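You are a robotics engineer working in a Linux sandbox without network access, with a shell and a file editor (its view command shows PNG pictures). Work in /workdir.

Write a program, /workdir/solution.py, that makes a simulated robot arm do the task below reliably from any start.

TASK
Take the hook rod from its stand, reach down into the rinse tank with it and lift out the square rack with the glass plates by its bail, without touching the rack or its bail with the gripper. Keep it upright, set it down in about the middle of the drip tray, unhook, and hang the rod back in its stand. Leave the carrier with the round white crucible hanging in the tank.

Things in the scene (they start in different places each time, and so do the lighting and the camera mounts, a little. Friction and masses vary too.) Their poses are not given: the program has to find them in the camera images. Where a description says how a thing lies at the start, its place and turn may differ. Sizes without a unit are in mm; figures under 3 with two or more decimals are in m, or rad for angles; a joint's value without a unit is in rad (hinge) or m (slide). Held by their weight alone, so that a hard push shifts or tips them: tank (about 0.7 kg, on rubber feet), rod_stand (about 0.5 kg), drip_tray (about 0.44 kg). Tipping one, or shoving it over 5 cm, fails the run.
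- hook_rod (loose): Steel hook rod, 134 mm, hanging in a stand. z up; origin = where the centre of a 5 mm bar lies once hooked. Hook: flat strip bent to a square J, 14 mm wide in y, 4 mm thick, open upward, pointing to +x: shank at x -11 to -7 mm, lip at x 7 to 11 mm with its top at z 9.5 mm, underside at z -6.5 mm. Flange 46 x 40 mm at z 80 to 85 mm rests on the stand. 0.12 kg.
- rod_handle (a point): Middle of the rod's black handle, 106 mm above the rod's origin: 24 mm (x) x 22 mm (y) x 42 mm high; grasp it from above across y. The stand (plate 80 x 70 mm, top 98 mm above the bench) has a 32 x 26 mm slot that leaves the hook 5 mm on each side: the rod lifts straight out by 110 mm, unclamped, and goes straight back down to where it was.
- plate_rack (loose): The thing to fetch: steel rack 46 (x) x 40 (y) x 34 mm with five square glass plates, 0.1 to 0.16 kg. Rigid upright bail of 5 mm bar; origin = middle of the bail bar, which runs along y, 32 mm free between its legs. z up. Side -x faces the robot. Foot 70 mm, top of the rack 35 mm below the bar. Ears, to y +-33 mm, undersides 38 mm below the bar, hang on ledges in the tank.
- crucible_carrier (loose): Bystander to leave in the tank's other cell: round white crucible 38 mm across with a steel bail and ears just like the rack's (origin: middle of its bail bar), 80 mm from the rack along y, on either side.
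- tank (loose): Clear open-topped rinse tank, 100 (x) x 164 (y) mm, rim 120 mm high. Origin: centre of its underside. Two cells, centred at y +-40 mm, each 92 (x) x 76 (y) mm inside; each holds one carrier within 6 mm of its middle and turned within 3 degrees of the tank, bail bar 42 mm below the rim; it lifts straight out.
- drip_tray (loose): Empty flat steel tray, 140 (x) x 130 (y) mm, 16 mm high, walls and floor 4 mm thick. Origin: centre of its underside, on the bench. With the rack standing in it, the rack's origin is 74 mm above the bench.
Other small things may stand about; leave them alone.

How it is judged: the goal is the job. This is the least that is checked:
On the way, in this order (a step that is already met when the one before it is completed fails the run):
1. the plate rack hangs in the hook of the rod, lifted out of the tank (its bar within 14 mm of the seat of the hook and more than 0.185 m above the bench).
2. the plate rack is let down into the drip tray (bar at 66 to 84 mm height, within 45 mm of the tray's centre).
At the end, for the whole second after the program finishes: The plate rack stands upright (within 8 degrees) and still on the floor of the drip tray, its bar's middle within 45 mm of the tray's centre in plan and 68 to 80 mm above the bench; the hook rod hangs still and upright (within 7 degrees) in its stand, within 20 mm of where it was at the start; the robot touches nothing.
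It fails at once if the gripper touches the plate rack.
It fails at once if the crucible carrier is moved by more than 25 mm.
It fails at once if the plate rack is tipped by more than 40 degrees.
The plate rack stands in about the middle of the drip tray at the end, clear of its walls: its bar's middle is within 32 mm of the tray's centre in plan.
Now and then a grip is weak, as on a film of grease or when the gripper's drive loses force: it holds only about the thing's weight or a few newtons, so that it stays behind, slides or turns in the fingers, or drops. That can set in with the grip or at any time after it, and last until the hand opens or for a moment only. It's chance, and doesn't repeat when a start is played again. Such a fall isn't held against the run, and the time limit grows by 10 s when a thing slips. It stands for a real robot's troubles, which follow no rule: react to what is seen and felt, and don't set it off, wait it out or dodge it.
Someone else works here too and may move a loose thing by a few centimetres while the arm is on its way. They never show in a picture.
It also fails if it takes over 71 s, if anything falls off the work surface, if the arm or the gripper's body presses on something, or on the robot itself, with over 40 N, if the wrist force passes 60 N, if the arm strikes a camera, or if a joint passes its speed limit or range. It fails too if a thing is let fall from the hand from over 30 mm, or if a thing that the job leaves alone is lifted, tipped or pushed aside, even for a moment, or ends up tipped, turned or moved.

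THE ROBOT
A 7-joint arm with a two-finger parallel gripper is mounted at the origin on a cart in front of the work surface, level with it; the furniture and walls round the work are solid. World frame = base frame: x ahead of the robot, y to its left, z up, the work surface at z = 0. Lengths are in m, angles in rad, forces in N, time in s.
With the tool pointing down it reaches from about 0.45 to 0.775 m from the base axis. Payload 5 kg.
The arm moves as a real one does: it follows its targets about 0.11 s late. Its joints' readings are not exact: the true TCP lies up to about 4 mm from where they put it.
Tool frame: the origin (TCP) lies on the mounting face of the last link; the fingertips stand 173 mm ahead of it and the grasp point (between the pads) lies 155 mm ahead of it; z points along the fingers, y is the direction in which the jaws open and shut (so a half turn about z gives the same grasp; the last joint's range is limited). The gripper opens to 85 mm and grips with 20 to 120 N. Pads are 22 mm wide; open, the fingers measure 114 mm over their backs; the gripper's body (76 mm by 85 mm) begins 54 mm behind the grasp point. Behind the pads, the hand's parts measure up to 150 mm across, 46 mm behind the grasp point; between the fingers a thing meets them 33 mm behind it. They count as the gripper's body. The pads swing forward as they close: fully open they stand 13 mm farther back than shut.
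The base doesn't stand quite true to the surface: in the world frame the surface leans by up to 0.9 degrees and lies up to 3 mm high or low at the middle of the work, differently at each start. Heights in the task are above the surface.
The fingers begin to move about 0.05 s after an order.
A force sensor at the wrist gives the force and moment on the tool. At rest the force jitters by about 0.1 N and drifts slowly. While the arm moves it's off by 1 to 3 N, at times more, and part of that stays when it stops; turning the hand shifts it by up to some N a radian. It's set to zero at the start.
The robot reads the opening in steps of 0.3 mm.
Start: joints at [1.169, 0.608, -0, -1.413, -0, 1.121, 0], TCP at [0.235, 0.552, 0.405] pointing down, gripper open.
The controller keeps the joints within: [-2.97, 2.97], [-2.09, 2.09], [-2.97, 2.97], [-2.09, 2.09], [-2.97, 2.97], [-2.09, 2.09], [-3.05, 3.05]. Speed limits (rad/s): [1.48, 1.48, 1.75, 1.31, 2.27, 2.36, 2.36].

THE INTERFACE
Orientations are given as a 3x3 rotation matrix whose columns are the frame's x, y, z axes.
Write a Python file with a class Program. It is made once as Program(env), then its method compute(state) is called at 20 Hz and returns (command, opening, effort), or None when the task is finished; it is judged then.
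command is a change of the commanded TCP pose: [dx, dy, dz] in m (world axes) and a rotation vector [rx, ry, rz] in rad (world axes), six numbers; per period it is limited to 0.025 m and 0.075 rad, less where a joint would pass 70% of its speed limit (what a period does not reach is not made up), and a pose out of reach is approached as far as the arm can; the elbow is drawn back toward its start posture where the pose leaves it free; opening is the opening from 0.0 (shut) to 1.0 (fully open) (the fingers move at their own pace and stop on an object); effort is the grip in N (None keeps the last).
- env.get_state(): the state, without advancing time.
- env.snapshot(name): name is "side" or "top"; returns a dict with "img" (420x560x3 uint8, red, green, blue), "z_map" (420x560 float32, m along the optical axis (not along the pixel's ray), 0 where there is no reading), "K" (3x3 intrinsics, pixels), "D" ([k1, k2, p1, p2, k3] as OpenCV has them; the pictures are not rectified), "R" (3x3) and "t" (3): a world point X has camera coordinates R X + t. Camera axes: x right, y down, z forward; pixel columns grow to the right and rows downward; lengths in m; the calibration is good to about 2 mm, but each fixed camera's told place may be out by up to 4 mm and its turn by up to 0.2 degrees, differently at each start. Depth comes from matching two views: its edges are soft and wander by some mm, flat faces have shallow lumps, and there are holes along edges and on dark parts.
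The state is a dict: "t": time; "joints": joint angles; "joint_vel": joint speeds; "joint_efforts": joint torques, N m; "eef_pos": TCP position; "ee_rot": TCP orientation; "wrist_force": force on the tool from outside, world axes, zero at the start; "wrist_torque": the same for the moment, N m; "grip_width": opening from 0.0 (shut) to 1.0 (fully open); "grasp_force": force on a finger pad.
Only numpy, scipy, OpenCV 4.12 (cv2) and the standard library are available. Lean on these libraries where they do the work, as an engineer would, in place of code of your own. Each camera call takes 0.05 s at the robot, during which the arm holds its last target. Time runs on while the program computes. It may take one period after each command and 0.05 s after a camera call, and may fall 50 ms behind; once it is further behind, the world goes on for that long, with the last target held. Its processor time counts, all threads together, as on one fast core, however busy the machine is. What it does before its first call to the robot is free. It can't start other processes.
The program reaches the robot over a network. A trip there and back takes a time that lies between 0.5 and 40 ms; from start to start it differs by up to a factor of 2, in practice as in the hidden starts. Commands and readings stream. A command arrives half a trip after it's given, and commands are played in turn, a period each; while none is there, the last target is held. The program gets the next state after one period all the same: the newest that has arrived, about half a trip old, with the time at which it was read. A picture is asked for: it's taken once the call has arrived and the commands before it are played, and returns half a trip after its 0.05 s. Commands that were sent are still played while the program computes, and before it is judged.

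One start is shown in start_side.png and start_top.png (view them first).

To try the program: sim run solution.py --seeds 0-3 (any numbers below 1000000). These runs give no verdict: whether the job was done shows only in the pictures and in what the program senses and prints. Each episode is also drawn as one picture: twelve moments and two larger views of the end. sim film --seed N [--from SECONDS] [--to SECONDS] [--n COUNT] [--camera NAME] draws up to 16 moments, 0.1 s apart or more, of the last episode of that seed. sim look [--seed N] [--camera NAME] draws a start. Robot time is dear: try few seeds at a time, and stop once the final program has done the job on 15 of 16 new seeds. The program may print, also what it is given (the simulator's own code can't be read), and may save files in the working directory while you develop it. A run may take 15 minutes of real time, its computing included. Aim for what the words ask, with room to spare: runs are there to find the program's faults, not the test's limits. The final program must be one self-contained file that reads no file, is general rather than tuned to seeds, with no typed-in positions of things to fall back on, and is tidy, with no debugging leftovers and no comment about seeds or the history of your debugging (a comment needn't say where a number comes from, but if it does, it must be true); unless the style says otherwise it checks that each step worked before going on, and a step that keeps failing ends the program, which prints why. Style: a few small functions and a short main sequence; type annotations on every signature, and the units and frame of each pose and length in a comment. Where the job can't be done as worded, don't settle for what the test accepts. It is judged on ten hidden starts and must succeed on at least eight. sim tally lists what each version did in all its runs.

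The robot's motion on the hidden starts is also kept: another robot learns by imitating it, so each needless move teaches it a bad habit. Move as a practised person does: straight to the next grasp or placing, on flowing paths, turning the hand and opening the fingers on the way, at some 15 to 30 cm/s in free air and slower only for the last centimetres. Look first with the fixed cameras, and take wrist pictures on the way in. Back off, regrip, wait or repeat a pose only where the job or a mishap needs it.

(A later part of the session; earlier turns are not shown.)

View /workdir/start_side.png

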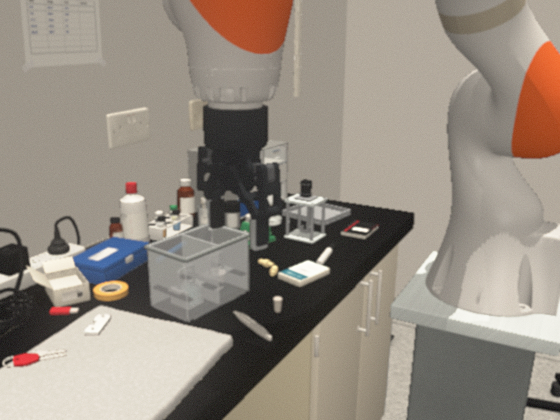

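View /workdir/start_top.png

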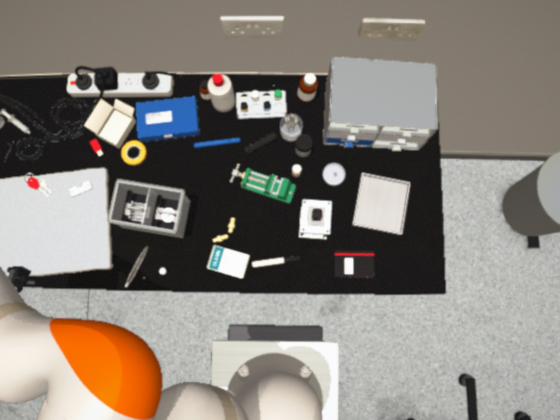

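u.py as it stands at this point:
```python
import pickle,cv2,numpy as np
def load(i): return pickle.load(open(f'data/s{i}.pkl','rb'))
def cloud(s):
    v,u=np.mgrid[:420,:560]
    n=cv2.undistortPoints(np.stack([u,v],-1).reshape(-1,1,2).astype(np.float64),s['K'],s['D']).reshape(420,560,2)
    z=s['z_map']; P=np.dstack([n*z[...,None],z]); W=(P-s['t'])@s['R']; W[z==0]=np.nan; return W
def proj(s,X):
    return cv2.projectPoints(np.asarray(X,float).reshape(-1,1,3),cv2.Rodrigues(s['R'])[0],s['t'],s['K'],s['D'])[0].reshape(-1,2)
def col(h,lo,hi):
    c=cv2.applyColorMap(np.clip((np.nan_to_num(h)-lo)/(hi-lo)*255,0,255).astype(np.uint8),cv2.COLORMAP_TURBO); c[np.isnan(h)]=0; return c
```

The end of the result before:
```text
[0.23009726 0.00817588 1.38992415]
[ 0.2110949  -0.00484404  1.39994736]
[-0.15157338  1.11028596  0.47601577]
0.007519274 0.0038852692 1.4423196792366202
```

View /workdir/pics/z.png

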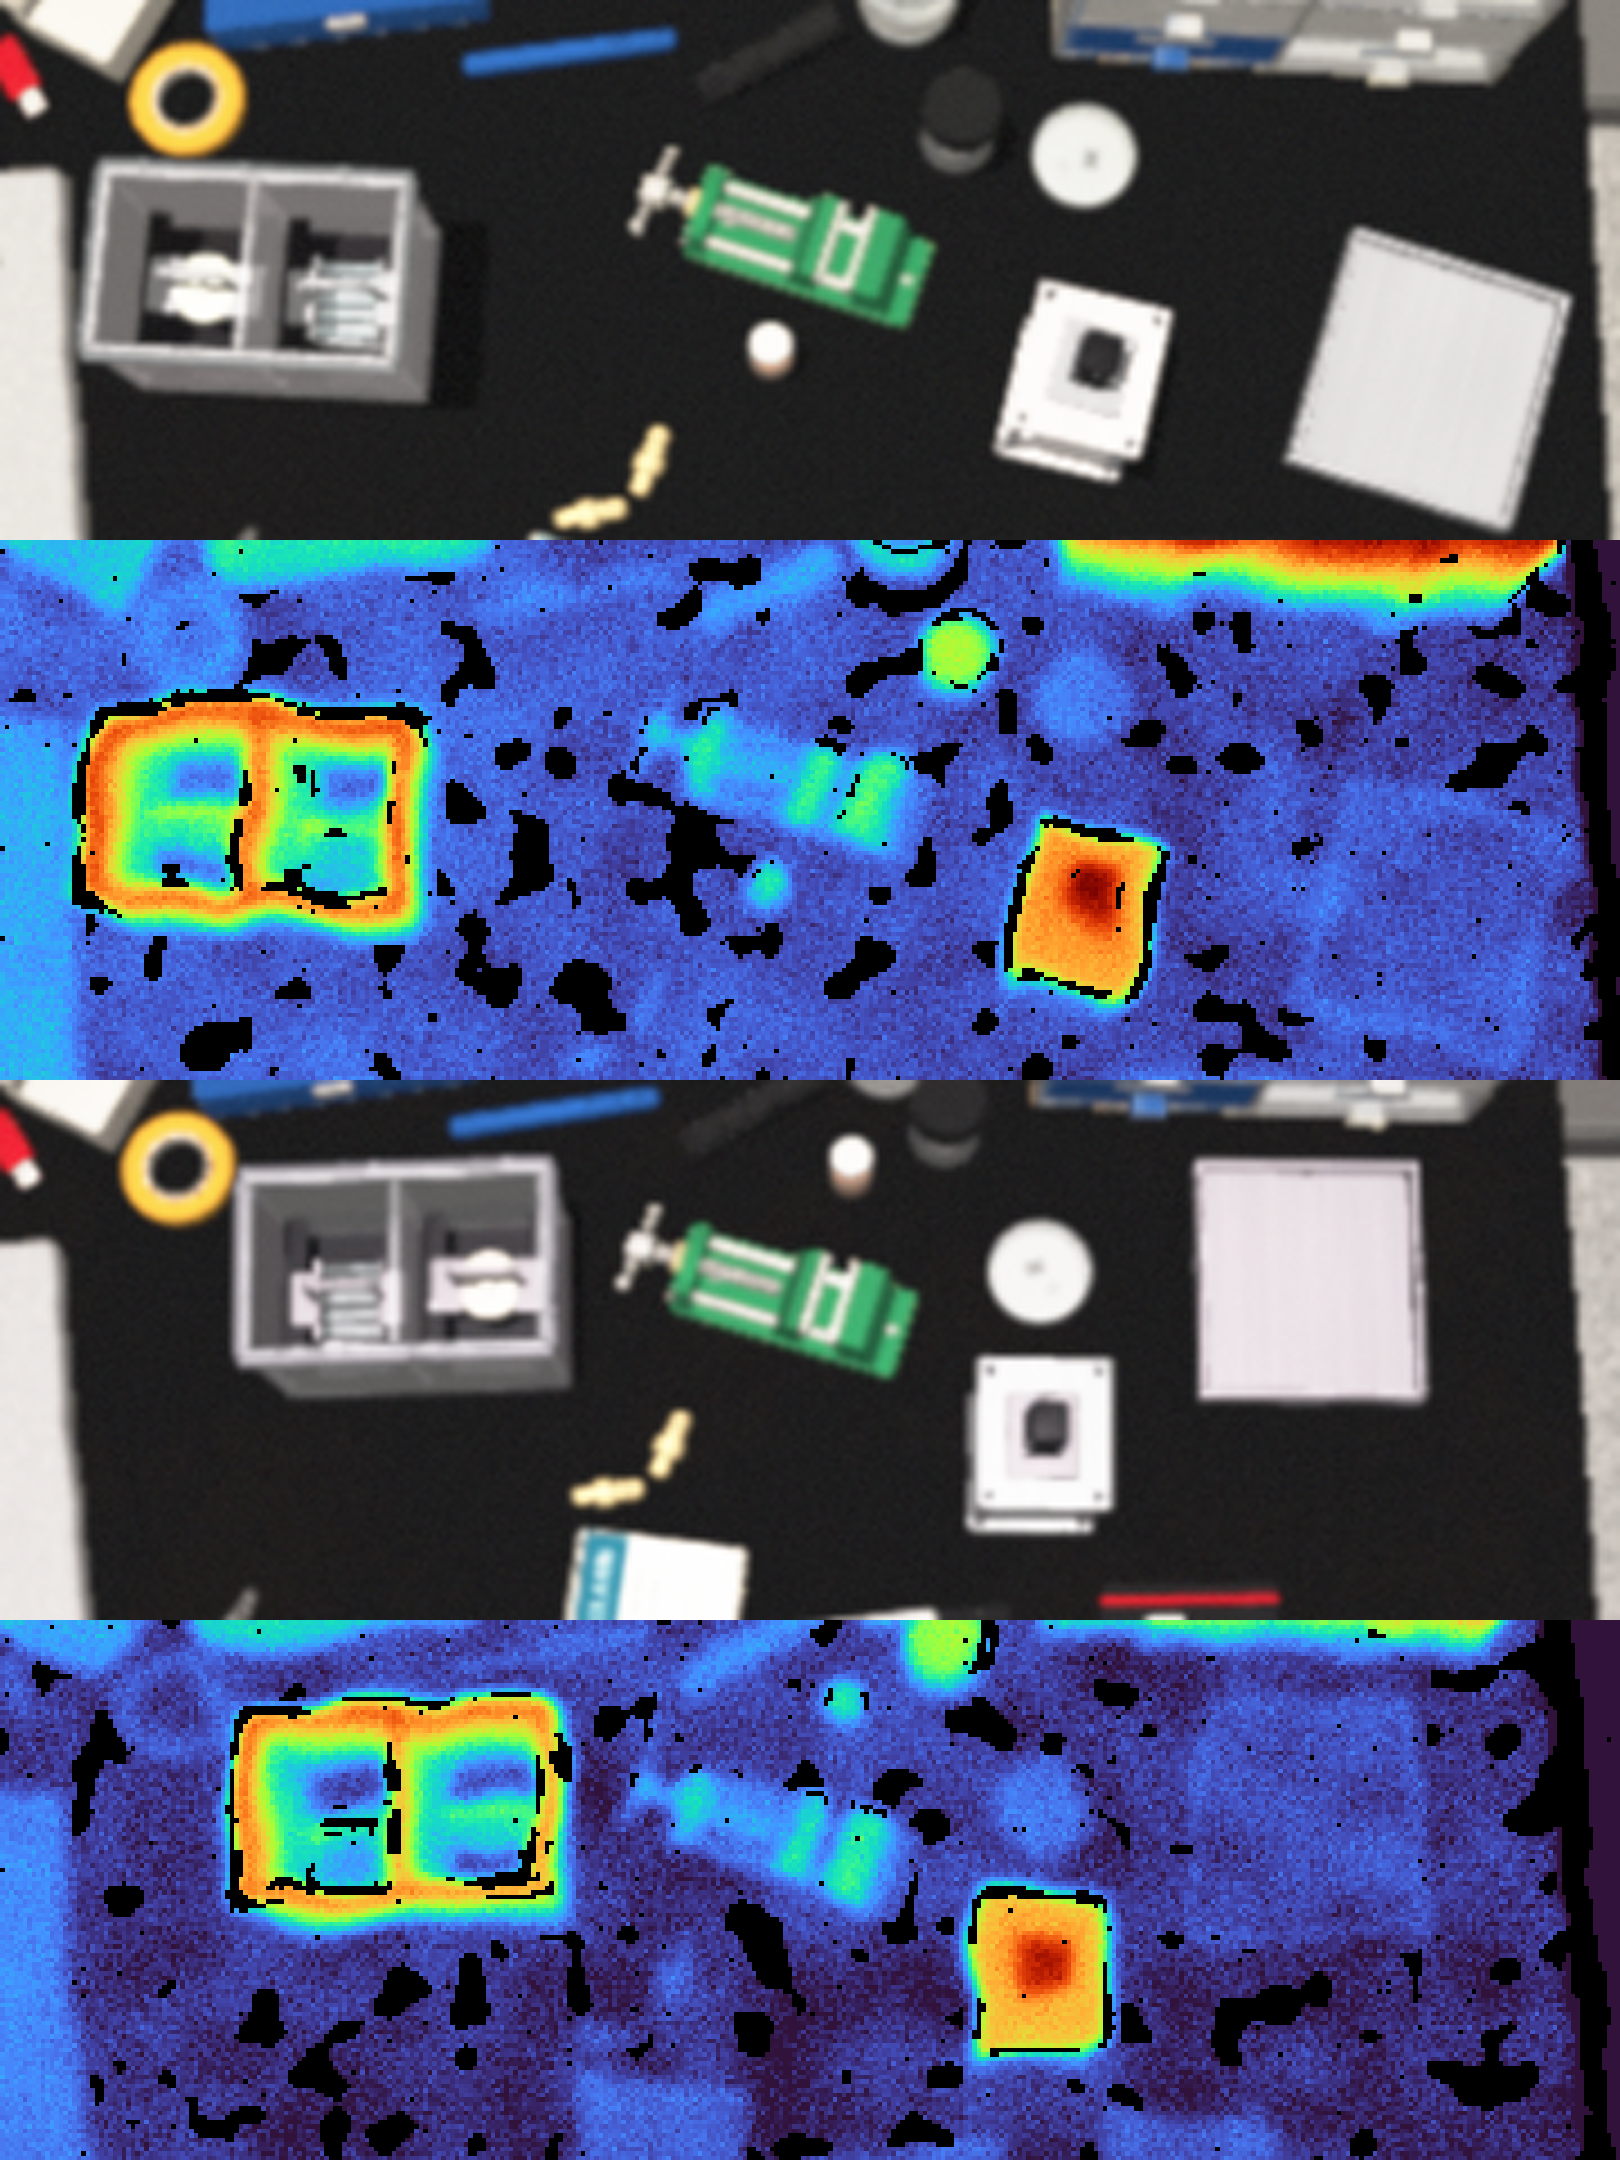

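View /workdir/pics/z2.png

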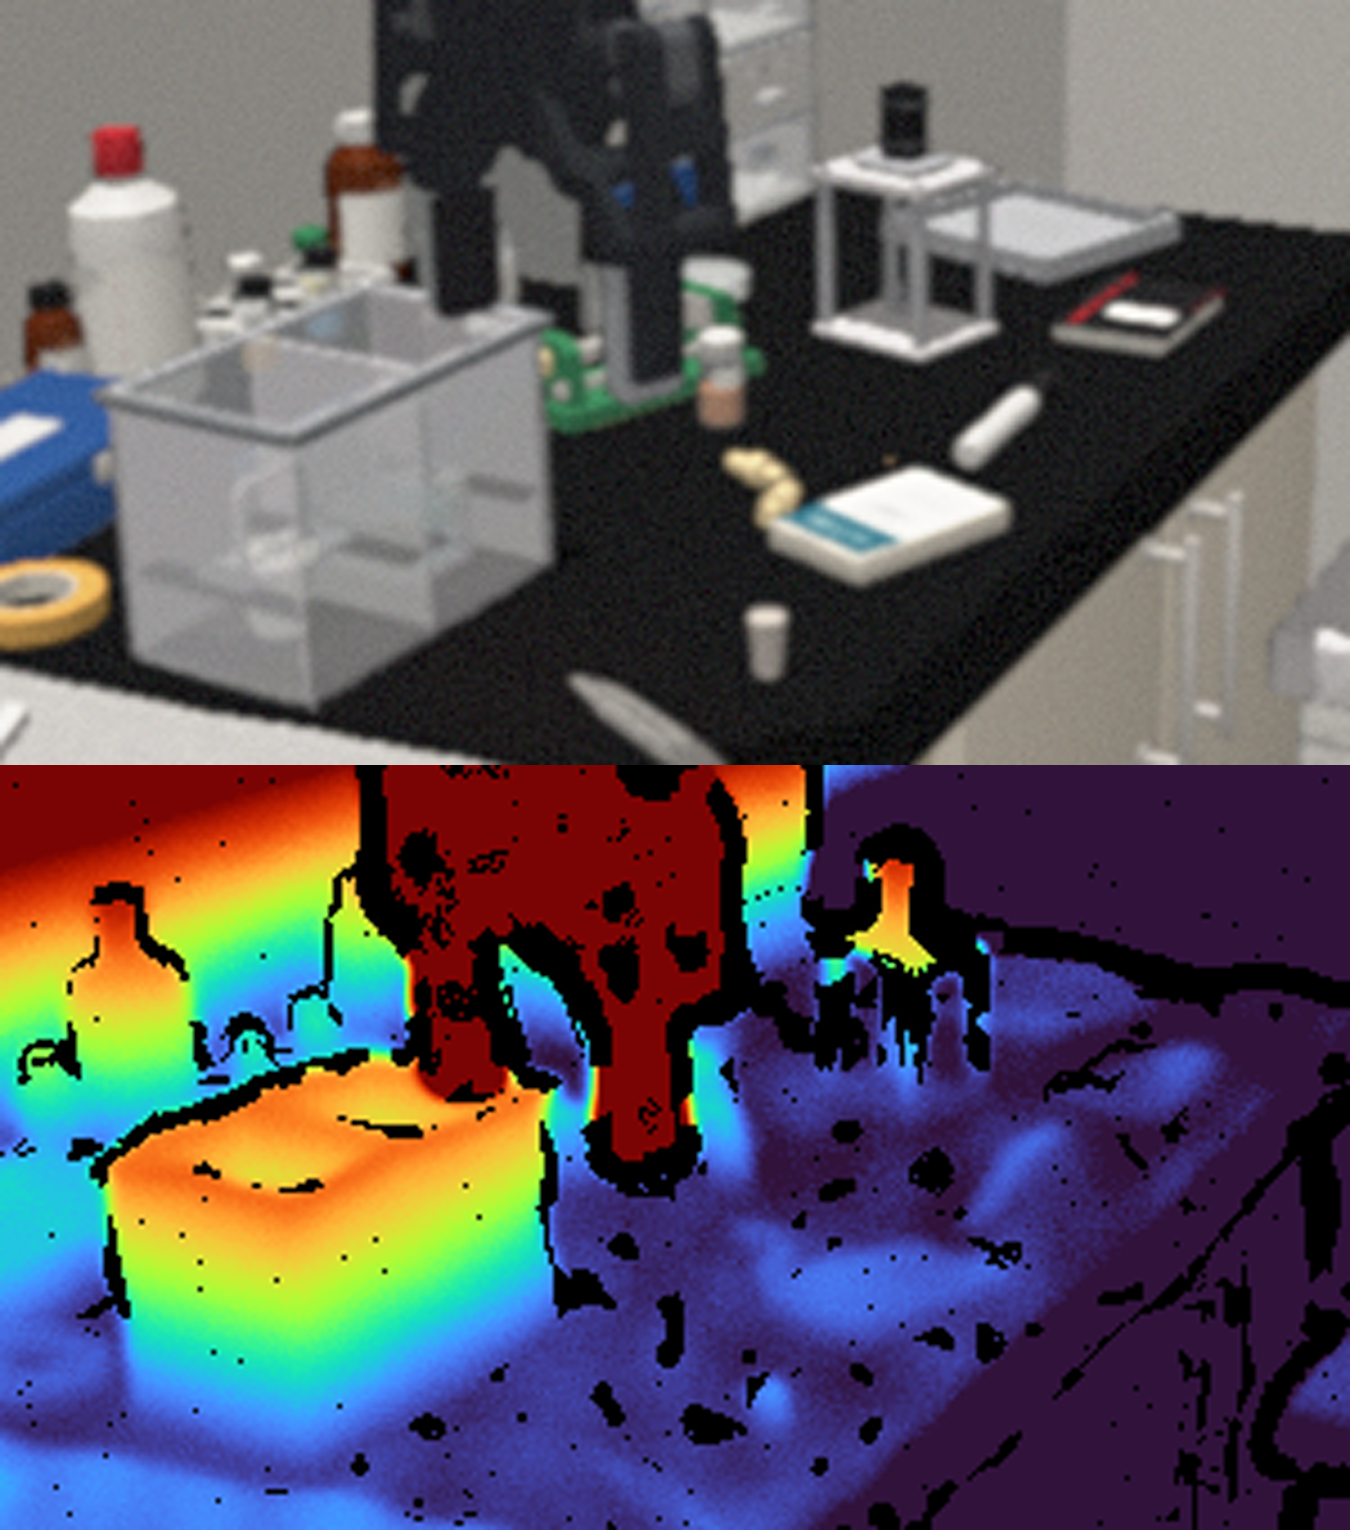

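```bash
cd /workdir; cat > p1.py <<'E'
from u import *
from scipy import ndimage as ni, optimize as so
def plane(W,img):
    m=(W[...,0]>0.40)&(W[...,0]<0.80)&(W[...,1]>-0.38)&(W[...,1]<0.40)&(abs(W[...,2])<0.02)&(ni.maximum_filter(img.max(2),7)<70)
    P=W[m]; A=np.c_[P[:,0]-0.6,P[:,1],np.ones(len(P))]; k=np.ones(len(P),bool)
    for _ in range(4):
        c=np.linalg.lstsq(A[k],P[k,2],rcond=None)[0]; r=P[:,2]-A@c; k=abs(r)<2.5*r[k].std()
    return c,r[k].std(),k.sum()
def rect(s,c,h,ctr,yaw,a,b,res,img=None):
    X,Y=np.meshgrid(np.arange(a,-a-1e-9,-res),np.arange(b,-b-1e-9,-res),indexing='ij')
    x=ctr[0]+np.cos(yaw)*X-np.sin(yaw)*Y; y=ctr[1]+np.sin(yaw)*X+np.cos(yaw)*Y
    z=h+c[0]*(x-0.6)+c[1]*y+c[2]
    uv=proj(s,np.dstack([x,y,z])).reshape(*X.shape,2).astype(np.float32)
    return cv2.remap(s['img'] if img is None else img,uv,None,cv2.INTER_CUBIC)
def blobs(W,c,lo=0.085):
    H=W[...,2]-(c[0]*(W[...,0]-0.6)+c[1]*W[...,1]+c[2])
    m=(H>lo)&(H<0.15)&(W[...,0]>0.4)&(W[...,0]<0.8)&(abs(W[...,1])<0.5)
    L,n=ni.label(ni.binary_closing(m,iterations=1)); out=[]
    for i in range(1,n+1):
        P=W[(L==i)&m][:,:2]
        if len(P)>150: out.append(cv2.minAreaRect(P.astype(np.float32)*1000))
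    return out
if __name__=='__main__':
  T=[];S=[]
  for i in range(12):
    d=load(i); 
    for cam in('top','side'):
        for s in d[cam][:2]:
            W=cloud(s); c,sd,n=plane(W,s['img']); print(i,cam,np.round(c*1000,1),round(sd*1000,1),n)
    s=d['top'][0];W=cloud(s); c,sd,n=plane(W,s['img'])
    for (x,y),(a,b),an in blobs(W,c):
        if a>b: a,b,an=b,a,an+90
        if 95<a<130 and 160<b<190: 
            an=(an+90)%180-90; T.append(rect(s,c,0.078,(x/1e3,y/1e3),np.radians(an),0.07,0.1,0.0004)); print('  tank',np.round([x,y,a,b,an]))
        if 60<a<90 and 70<b<100:
            an=(an+180)%180-90; S.append(rect(s,c,0.098,(x/1e3,y/1e3),np.radians(an),0.07,0.07,0.0004)); print('  stand',np.round([x,y,a,b,an]))
  cv2.imwrite('pics/z.png',np.vstack([np.hstack(T[i*3:i*3+3]) for i in range(len(T)//3)])[:,:,::-1])
  cv2.imwrite('pics/z2.png',np.vstack([np.hstack(S[i*4:i*4+4]) for i in range(len(S)//4)])[:,:,::-1])
E
python3 p1.py
```

View /workdir/pics/z.png

View /workdir/pics/z2.png

```text
0 top [1.9 9.4 4.6] 3.5 15029
0 top [1.  9.1 4.2] 3.4 15411
0 side [ 5.6 13.6 -5.5] 1.9 2631
0 side [ 6.3 15.7 -6.3] 2.5 2583
  tank [519. 322. 117. 180.  -2.]
  stand [ 466. -127.   67.   79.  -12.]
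1 top [-12.9  -0.7  -4.3] 3.4 14177
1 top [-16.7  -0.1  -4.4] 3.5 14340
1 side [-12.5  -3.8   0.8] 1.9 3063
1 side [-11.    2.4  -0.7] 2.0 2835
  tank [491. 250. 111. 168. -22.]
  stand [439. -34.  65.  73. -20.]
2 top [ 9.  13.7  5.1] 3.4 15724
2 top [ 9.3 14.4  5.1] 3.5 14867
2 side [ 8.6 15.2 -5.1] 2.6 2532
2 side [10.  15.7 -5.3] 2.4 2249
  tank [477. 325. 120. 179.  17.]
  stand [459.  82.  61.  78.  -7.]
3 top [18.3  2.2 -1. ] 3.7 13255
3 top [19.3  1.2 -0.7] 3.7 12918
3 side [23.7 -0.5  5.2] 1.9 3968
3 side [12.6  6.   3.1] 2.1 3880
  tank [552. 236. 120. 179.   1.]
  stand [ 454. -115.   67.   83.   -2.]
4 top [-10.1  -0.5  -0.5] 3.4 13893
4 top [-8.3 -0.2 -0.3] 3.4 14087
4 side [-7.4 -0.8 -1.4] 2.3 4090
4 side [-8.4  1.7 -1.9] 2.2 4102
  tank [547. 256. 120. 176.   9.]
5 top [-1.5 12.2 -6.1] 3.7 14532
5 top [-6.2  9.5 -6.1] 3.8 14557
5 side [-8.4 11.6 -0.8] 2.0 2923
5 side [-2.7 11.9 -0.1] 2.0 2744
  tank [494. 294. 103. 186.  24.]
  stand [448. -84.  67.  75.  19.]
6 top [-6.   3.1  0.4] 3.5 15312
6 top [-5.6  0.7  0.4] 3.5 15114
6 side [5.  6.  5.1] 2.0 3346
6 side [1.2 1.7 6.1] 2.0 3350
  tank [552. 261. 117. 175. -11.]
7 top [11.8 11.7 -0.2] 3.5 14409
7 top [12.5 10.1 -0.3] 3.6 14783
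7 side [ 4.2 13.9  2.3] 1.6 2086
7 side [14.6 12.3  4.5] 2.2 2159
  tank [479. 272. 112. 185. -27.]
  stand [441.   0.  70.  80.  45.]
8 top [-7.6 -0.8  0.8] 3.5 13204
8 top [-5.9  0.2  1. ] 3.4 13881
8 side [-11.8  -1.3   0.8] 2.1 2925
8 side [-14.3  -1.9   0.7] 2.1 2914
  tank [463. 243. 117. 173.  -1.]
  stand [453. -34.  67.  73.   4.]
9 top [-10.9  -8.2  -0.2] 3.6 13975
9 top [-11.4  -7.1  -0.4] 3.6 13628
9 side [-16.5  -5.7 -12.6] 2.1 4254
9 side [-25.   -2.8 -15.3] 2.2 4380
  tank [534. 253. 112. 183. -25.]
  stand [ 466. -108.   68.   73.    5.]
10 top [-12.    8.9  -2.9] 3.6 14440
10 top [-11.4   9.3  -3. ] 3.7 14418
10 side [-13.6   5.7  -0.6] 1.9 2678
10 side [-11.3   8.6  -1.6] 1.9 2742
  tank [488. 240. 112. 178. -17.]
  stand [ 445. -113.   64.   76.   33.]
11 top [ 3.2 -4.4 -4.9] 3.5 13900
11 top [ 3.6 -4.9 -4.9] 3.5 14904
11 side [11.  -8.3 -0.8] 2.1 4164
11 side [ 4.9 -4.9 -2.1] 2.1 4138
  stand [ 474. -211.   65.   76.    3.]
```

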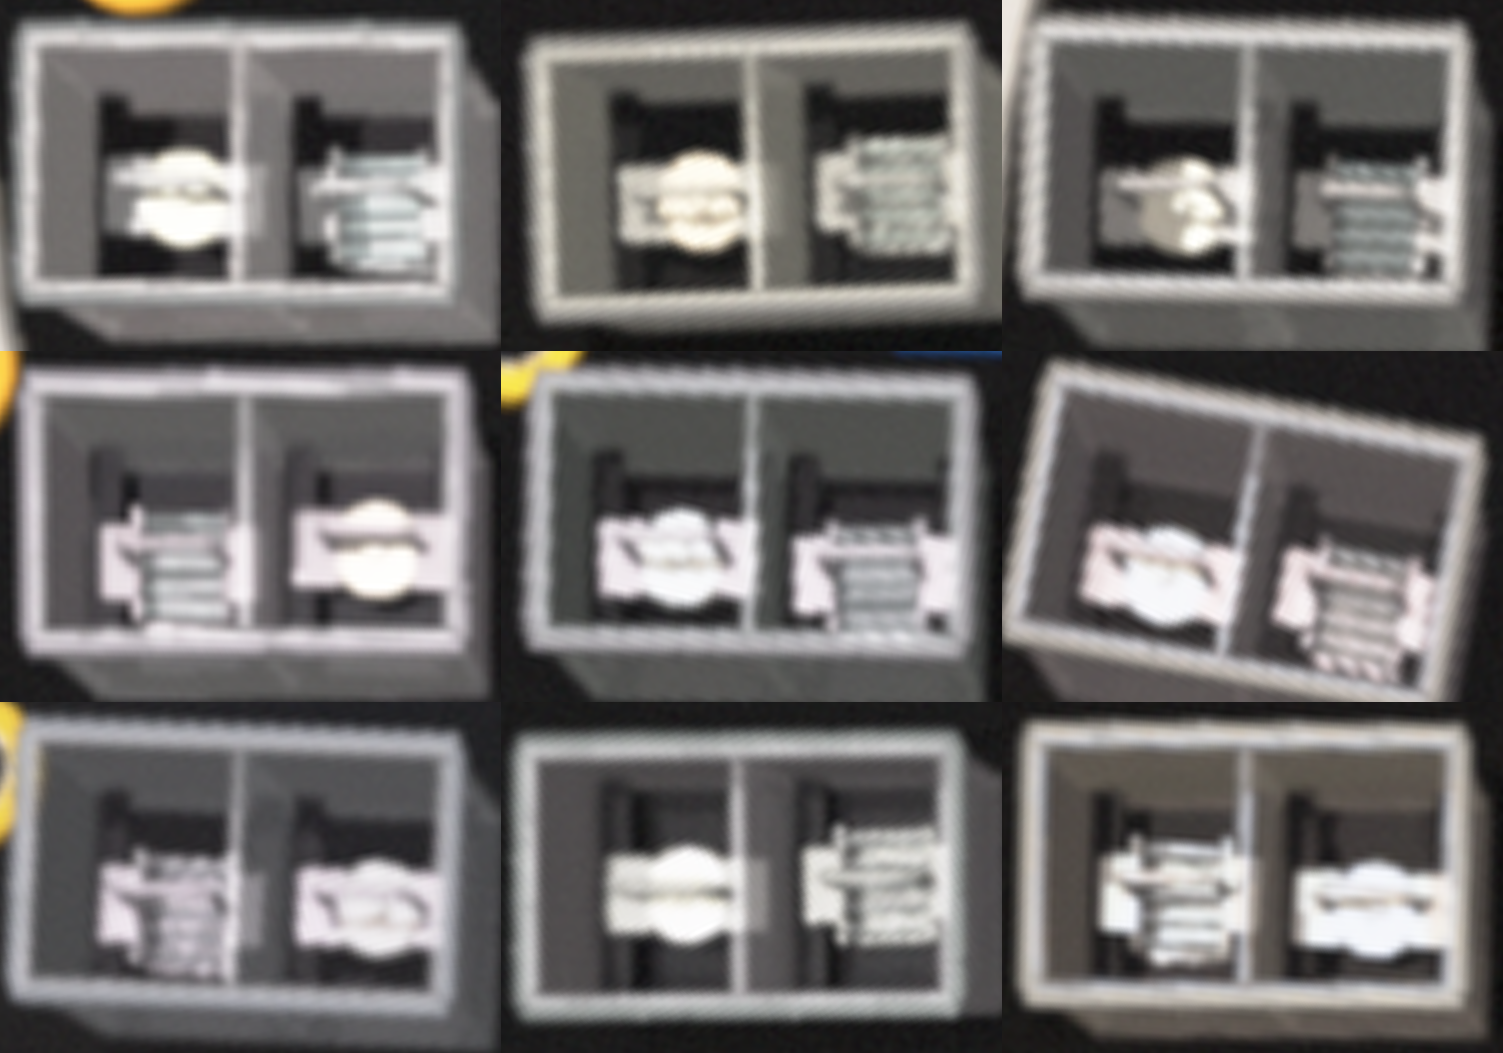

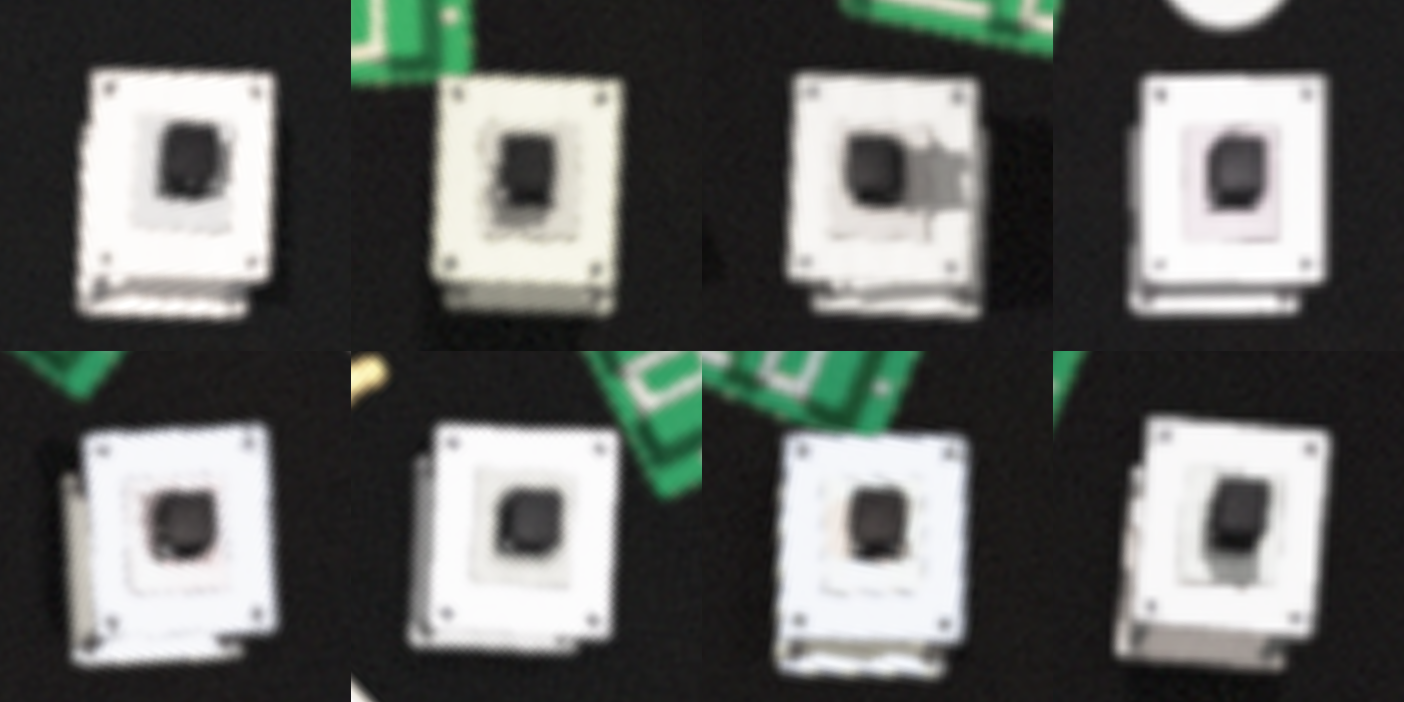

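```bash
cd /workdir; cat > p2.py <<'E'
from p1 import *
import time
def rot(a): return np.array([[np.cos(a),-np.sin(a),0],[np.sin(a),np.cos(a),0],[0,0,1]])
class View:
    def __init__(s,sn):
        s.sn=sn; s.gray=cv2.cvtColor(sn['img'],cv2.COLOR_RGB2GRAY).astype(np.float32); s.W=cloud(sn); s.c=plane(s.W,sn['img'])[0]
        s.H=np.nan_to_num(s.W[...,2]-s.bench(s.W[...,0],s.W[...,1]),nan=-1).astype(np.float32)
    def bench(s,x,y): return s.c[0]*(x-0.6)+s.c[1]*y+s.c[2]
    def project(s,X):
        sn=s.sn;P=X@sn['R'].T+sn['t']; n=P[...,:2]/P[...,2:]; n=n*(1+sn['D'][0]*(n**2).sum(-1,keepdims=True)); return n*sn['K'][0,0]+sn['K'][:2,2]
    def sample(s,im,X):
        uv=s.project(X); return ni.map_coordinates(im,[uv[...,1],uv[...,0]],order=1)
    def place(s,p,L):
        X=L@rot(p[2]).T+[p[0],p[1],0]; X[...,2]+=s.bench(X[...,0],X[...,1]); return X
def outline(a,b,z,n=24):
    u=np.linspace(-.9,.9,n); o=np.ones(n)
    P=np.r_[np.c_[a*o,b*u],np.c_[-a*o,b*u],np.c_[a*u,b*o],np.c_[a*u,-b*o]]
    N=np.repeat([[1,0,0],[-1,0,0],[0,1,0],[0,-1,0]],n,0)
    return np.c_[P,np.full(4*n,z)],N
def coarse(v,mask,z,tmpl):
    r=0.004; gx,gy=np.meshgrid(np.arange(0.28,0.9,r),np.arange(-0.6,0.6,r),indexing='ij')
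    im=v.sample(mask.astype(np.float32),np.dstack([gx,gy,z+v.bench(gx,gy)]))
    n=28; tx,ty=np.mgrid[-n:n+1,-n:n+1]*r; best=(-9,)
    for a in np.radians(np.arange(-90,90,5)):
        T=tmpl(abs(tx*np.cos(a)+ty*np.sin(a)),abs(-tx*np.sin(a)+ty*np.cos(a))).astype(np.float32)
        S=cv2.matchTemplate(im,T,cv2.TM_CCORR)/T[T>0].sum(); i,j=np.unravel_index(S.argmax(),S.shape)
        if S[i,j]>best[0]: best=(S[i,j],np.array([gx[i+n,j+n],gy[i+n,j+n],a]))
    return best
def box(a,b,m=0.012): return lambda x,y: 2.*((x<a)&(y<b))-1.*((x<a+m)&(y<b+m))
def ring(x,y): return 1.5*((x<.056)&(y<.088))-1.5*((x<.042)&(y<.074)&(y>.006))-.5*((x<.068)&(y<.1))
def fine(v,p,P,w):
    for sg in (1.5,0.5):
        g=cv2.GaussianBlur(v.gray,(0,0),sg)
        f=lambda q:-(v.sample(g,v.place(q,P))*w).mean()
        r=so.minimize(f,p,method='Nelder-Mead',options=dict(initial_simplex=p+np.r_[[[0,0,0]],np.diag([.002,.002,.03])],xatol=2e-4,fatol=.01)); p=r.x
    return p,-r.fun
def edge(a,b,z):
    P,N=outline(a,b,z); return np.r_[P-N*.002,P+N*.002],np.repeat([1,-1],len(P))
def ridge(a,b,z):
    P,N=outline(a,b,z); return np.r_[P,P-N*.006,P+N*.006],np.repeat([2,-1,-1],len(P))
def find(v):
    o={}
    for name,mask,z,t,m in (('tank',(v.H>.095)&(v.H<.135),.12,ring,ridge(.050,.082,.12)),('stand',(v.H>.08)&(v.H<.155),.098,box(.04,.035),edge(.041,.036,.098)),('tray',(v.H<.03)&(v.gray>110),.012,box(.07,.065),edge(.071,.066,.014))):
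        t0=time.time();s,p=coarse(v,mask,z,t); t1=time.time(); q,f=fine(v,p,*m); o[name]=q
        if __name__=='__main__':print(name,round(s,2),np.round(q*[1e3,1e3,57.3],1),np.round((q-p)*[1e3,1e3,57.3],1),round(f),round(t1-t0,3),round(time.time()-t1,3))
    return o
if __name__=='__main__':
  T=[];S=[];C=[]
  for i in range(12):
    print(i);d=load(i); v=View(d['top'][0]); o=find(v)
    T.append(rect(v.sn,v.c,.12,o['tank'],o['tank'][2],.07,.1,.00025)); S.append(rect(v.sn,v.c,.098,o['stand'],o['stand'][2],.07,.07,.00025))
    C.append(rect(v.sn,v.c,.042,o['tank'],o['tank'][2],.05,.09,.00033333))
  cv2.imwrite('pics/z.png',np.vstack([np.hstack(C[i*3:i*3+3]) for i in range(4)])[:,:,::-1])
  Tm=np.mean(T,0);Sm=np.mean(S,0)
  cv2.imwrite('pics/z2.png',np.hstack([Tm,Sm])[:,:,::-1])
  np.set_printoptions(linewidth=200)
  print(Tm[::4,200:300,1].mean(1).round()); print(Tm[120:200,::4,1].mean(0).round())
E
python3 p2.py
```

View /workdir/pics/z.png

View /workdir/pics/z2.png

```text
0
tank 0.5 [514.9 317.1  -2.3] [ 2.9  1.1 -2.3] 45 0.024 0.009
stand 0.85 [ 465.6 -128.1  -14.2] [ 1.6 -0.1  0.8] 50 0.02 0.008
tray 0.93 [ 476.4 -332.8  -17.8] [ 0.4 -0.8  2.2] 45 0.02 0.008
1
tank 0.41 [484.3 241.7 -19.5] [4.3 1.7 0.5] 49 0.021 0.009
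stand 0.82 [437.6 -33.3 -22.3] [ 1.6 -1.3  2.7] 52 0.02 0.007
tray 0.95 [ 525.8 -231.5   34.8] [ 1.8  0.5 -0.2] 43 0.02 0.007
2
tank 0.51 [473.8 318.3  15.2] [1.8 6.3 0.2] 52 0.021 0.009
stand 0.81 [456.6  79.8  -8.4] [ 0.6 -0.2 -8.4] 46 0.021 0.01
tray 0.94 [ 468.2 -325.3  -12.7] [ 0.2 -1.3  2.3] 44 0.021 0.008
3
tank 0.48 [547.  231.3   1.2] [ 3.  -0.7  1.2] 51 0.021 0.008
stand 0.88 [ 452.6 -116.8   -1.4] [ 0.6 -0.8 -1.4] 52 0.021 0.01
tray 0.96 [ 556.8 -281.3   -1. ] [ 0.8 -1.3 -1. ] 46 0.021 0.009
4
tank 0.49 [542.4 249.5   7.8] [2.4 5.5 2.8] 48 0.021 0.01
stand 0.8 [412.9 -71.4 -22.2] [ 4.9 -3.4  2.8] 52 0.02 0.009
tray 0.94 [ 520.7 -237.5   18.9] [ 0.7 -1.5 -1.1] 50 0.02 0.008
5
tank 0.47 [479.4 286.   13.7] [-0.6  2.  -1.3] 52 0.02 0.009
stand 0.83 [446.9 -86.9  22.4] [ 2.9 -2.9  2.4] 41 0.019 0.008
tray 0.94 [ 534.8 -347.3   -5.2] [-1.2  0.7 -0.2] 46 0.019 0.008
6
tank 0.46 [546.7 257.1 -13.1] [2.7 1.1 1.9] 41 0.02 0.01
stand 0.76 [467.2 -96.7 -13.3] [-0.8 -0.7  1.7] 45 0.02 0.008
tray 0.94 [ 505.4 -290.6   -6.1] [ 1.4  1.4 -1.1] 42 0.02 0.007
7
tank 0.41 [474.2 267.7 -26.3] [2.2 3.7 3.7] 53 0.021 0.009
stand 0.86 [ 4.387e+02 -4.000e-01  4.270e+01] [-1.3 -0.4 -7.3] 47 0.021 0.009
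tray 0.93 [ 497.7 -226.3  -13.2] [ 1.7 -2.3  1.8] 47 0.02 0.008
8
tank 0.47 [460.5 239.3  -1.8] [ 0.5  3.3 -1.8] 55 0.02 0.007
stand 0.83 [448.6 -32.4   2.9] [-3.4 -0.4  2.9] 50 0.02 0.008
tray 0.94 [ 507.6 -308.1  -30. ] [-0.4 -0.1 -0. ] 49 0.02 0.008
9
tank 0.47 [527.1 247.4 -23.6] [3.1 3.4 1.4] 54 0.022 0.01
stand 0.88 [ 4.659e+02 -1.089e+02  2.000e-01] [ 1.9 -0.9  0.2] 48 0.021 0.008
tray 0.94 [ 511.8 -288.9  -32. ] [-0.2 -0.9 -2. ] 47 0.021 0.009
10
tank 0.38 [484.6 236.4 -16. ] [4.6 4.4 4. ] 43 0.021 0.009
stand 0.82 [ 444.1 -113.8   32.8] [ 0.1 -1.8  2.8] 41 0.021 0.009
tray 0.93 [ 503.1 -282.8    4. ] [-0.9  1.2 -1. ] 44 0.021 0.008
11
tank 0.42 [432.3 227.5   7.1] [ 4.3  3.5 -2.9] 50 0.022 0.01
stand 0.89 [ 474.  -208.     1.2] [ 2.  -0.   1.2] 38 0.022 0.01
tray 0.92 [ 501.9 -352.2  -12.2] [ 1.9 -0.2 -2.2] 42 0.022 0.009
[ 44.  44.  44.  44.  44.  43.  43.  42.  40.  39.  37.  39.  46.  59.  78. 101. 125. 147. 166. 180. 191. 196. 193. 182. 163. 141. 121. 104.  95.  91.  89.  89.  89.  89.  88.  88.  87.  86.  85.
  83.  82.  80.  78.  75.  73.  71.  69.  67.  64.  62.  59.  56.  54.  52.  50.  48.  46.  45.  45.  47.  51.  57.  64.  72.  81.  90.  99. 110. 121. 132. 143. 153. 162. 169. 175. 180. 182. 183.
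 184. 185. 187. 185. 182. 178. 175. 175. 177. 180. 183. 185. 185. 183. 180. 176. 173. 168. 162. 156. 148. 141. 133. 126. 119. 111. 103.  94.  85.  76.  68.  62.  57.  55.  57.  67.  87. 113. 142.
 168. 185. 192. 189. 182. 172. 159. 142. 124. 108.  96.  89.  85.  83.  81.  78.  75.  72.  70.  67.  63.  60.  56.  52.]
[ 66.  62.  59.  57.  55.  54.  53.  53.  54.  56.  64.  76.  93. 113. 133. 152. 168. 182. 191. 195. 190. 177. 156. 133. 113.  98.  90.  87.  87.  87.  88.  88.  89.  89.  89.  89.  89.  89.  88.
  87.  86.  85.  83.  81.  79.  77.  74.  72.  71.  70.  70.  71.  72.  73.  74.  75.  76.  77.  78.  79.  80.  80.  81.  81.  81.  81.  82.  82.  82.  82.  83.  83.  83.  83.  83.  83.  83.  83.
  83.  83.  83.  83.  83.  83.  83.  83.  83.  83.  83.  83.  83.  83.  83.  83.  85.  92. 102. 117. 134. 149. 155. 152. 142. 128. 115. 105. 100.  98.  97.  97.  96.  95.  94.  93.  91.  89.  88.
  86.  84.  82.  80.  77.  75.  73.  71.  71.  71.  72.  73.  75.  76.  77.  78.  79.  79.  80.  81.  81.  82.  82.  83.  83.  83.  83.  83.  83.  83.  83.  83.  83.  83.  83.  83.  84.  83.  83.
  83.  83.  83.  84.  84.  84.  83.  83.  83.  83.  84.  84.  84.  83.  83.  83.  82.  82.  84.  91. 103. 122. 143. 163. 177. 184. 185. 179. 169. 156. 140. 122. 105.  90.  80.  71.  66.  62.  58.
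  55.  52.  50.  48.  45.  43.]
[ WARN:0@5.066] global loadsave.cpp:1063 imwrite_ Unsupported depth image for selected encoder is fallbacked to CV_8U.
```

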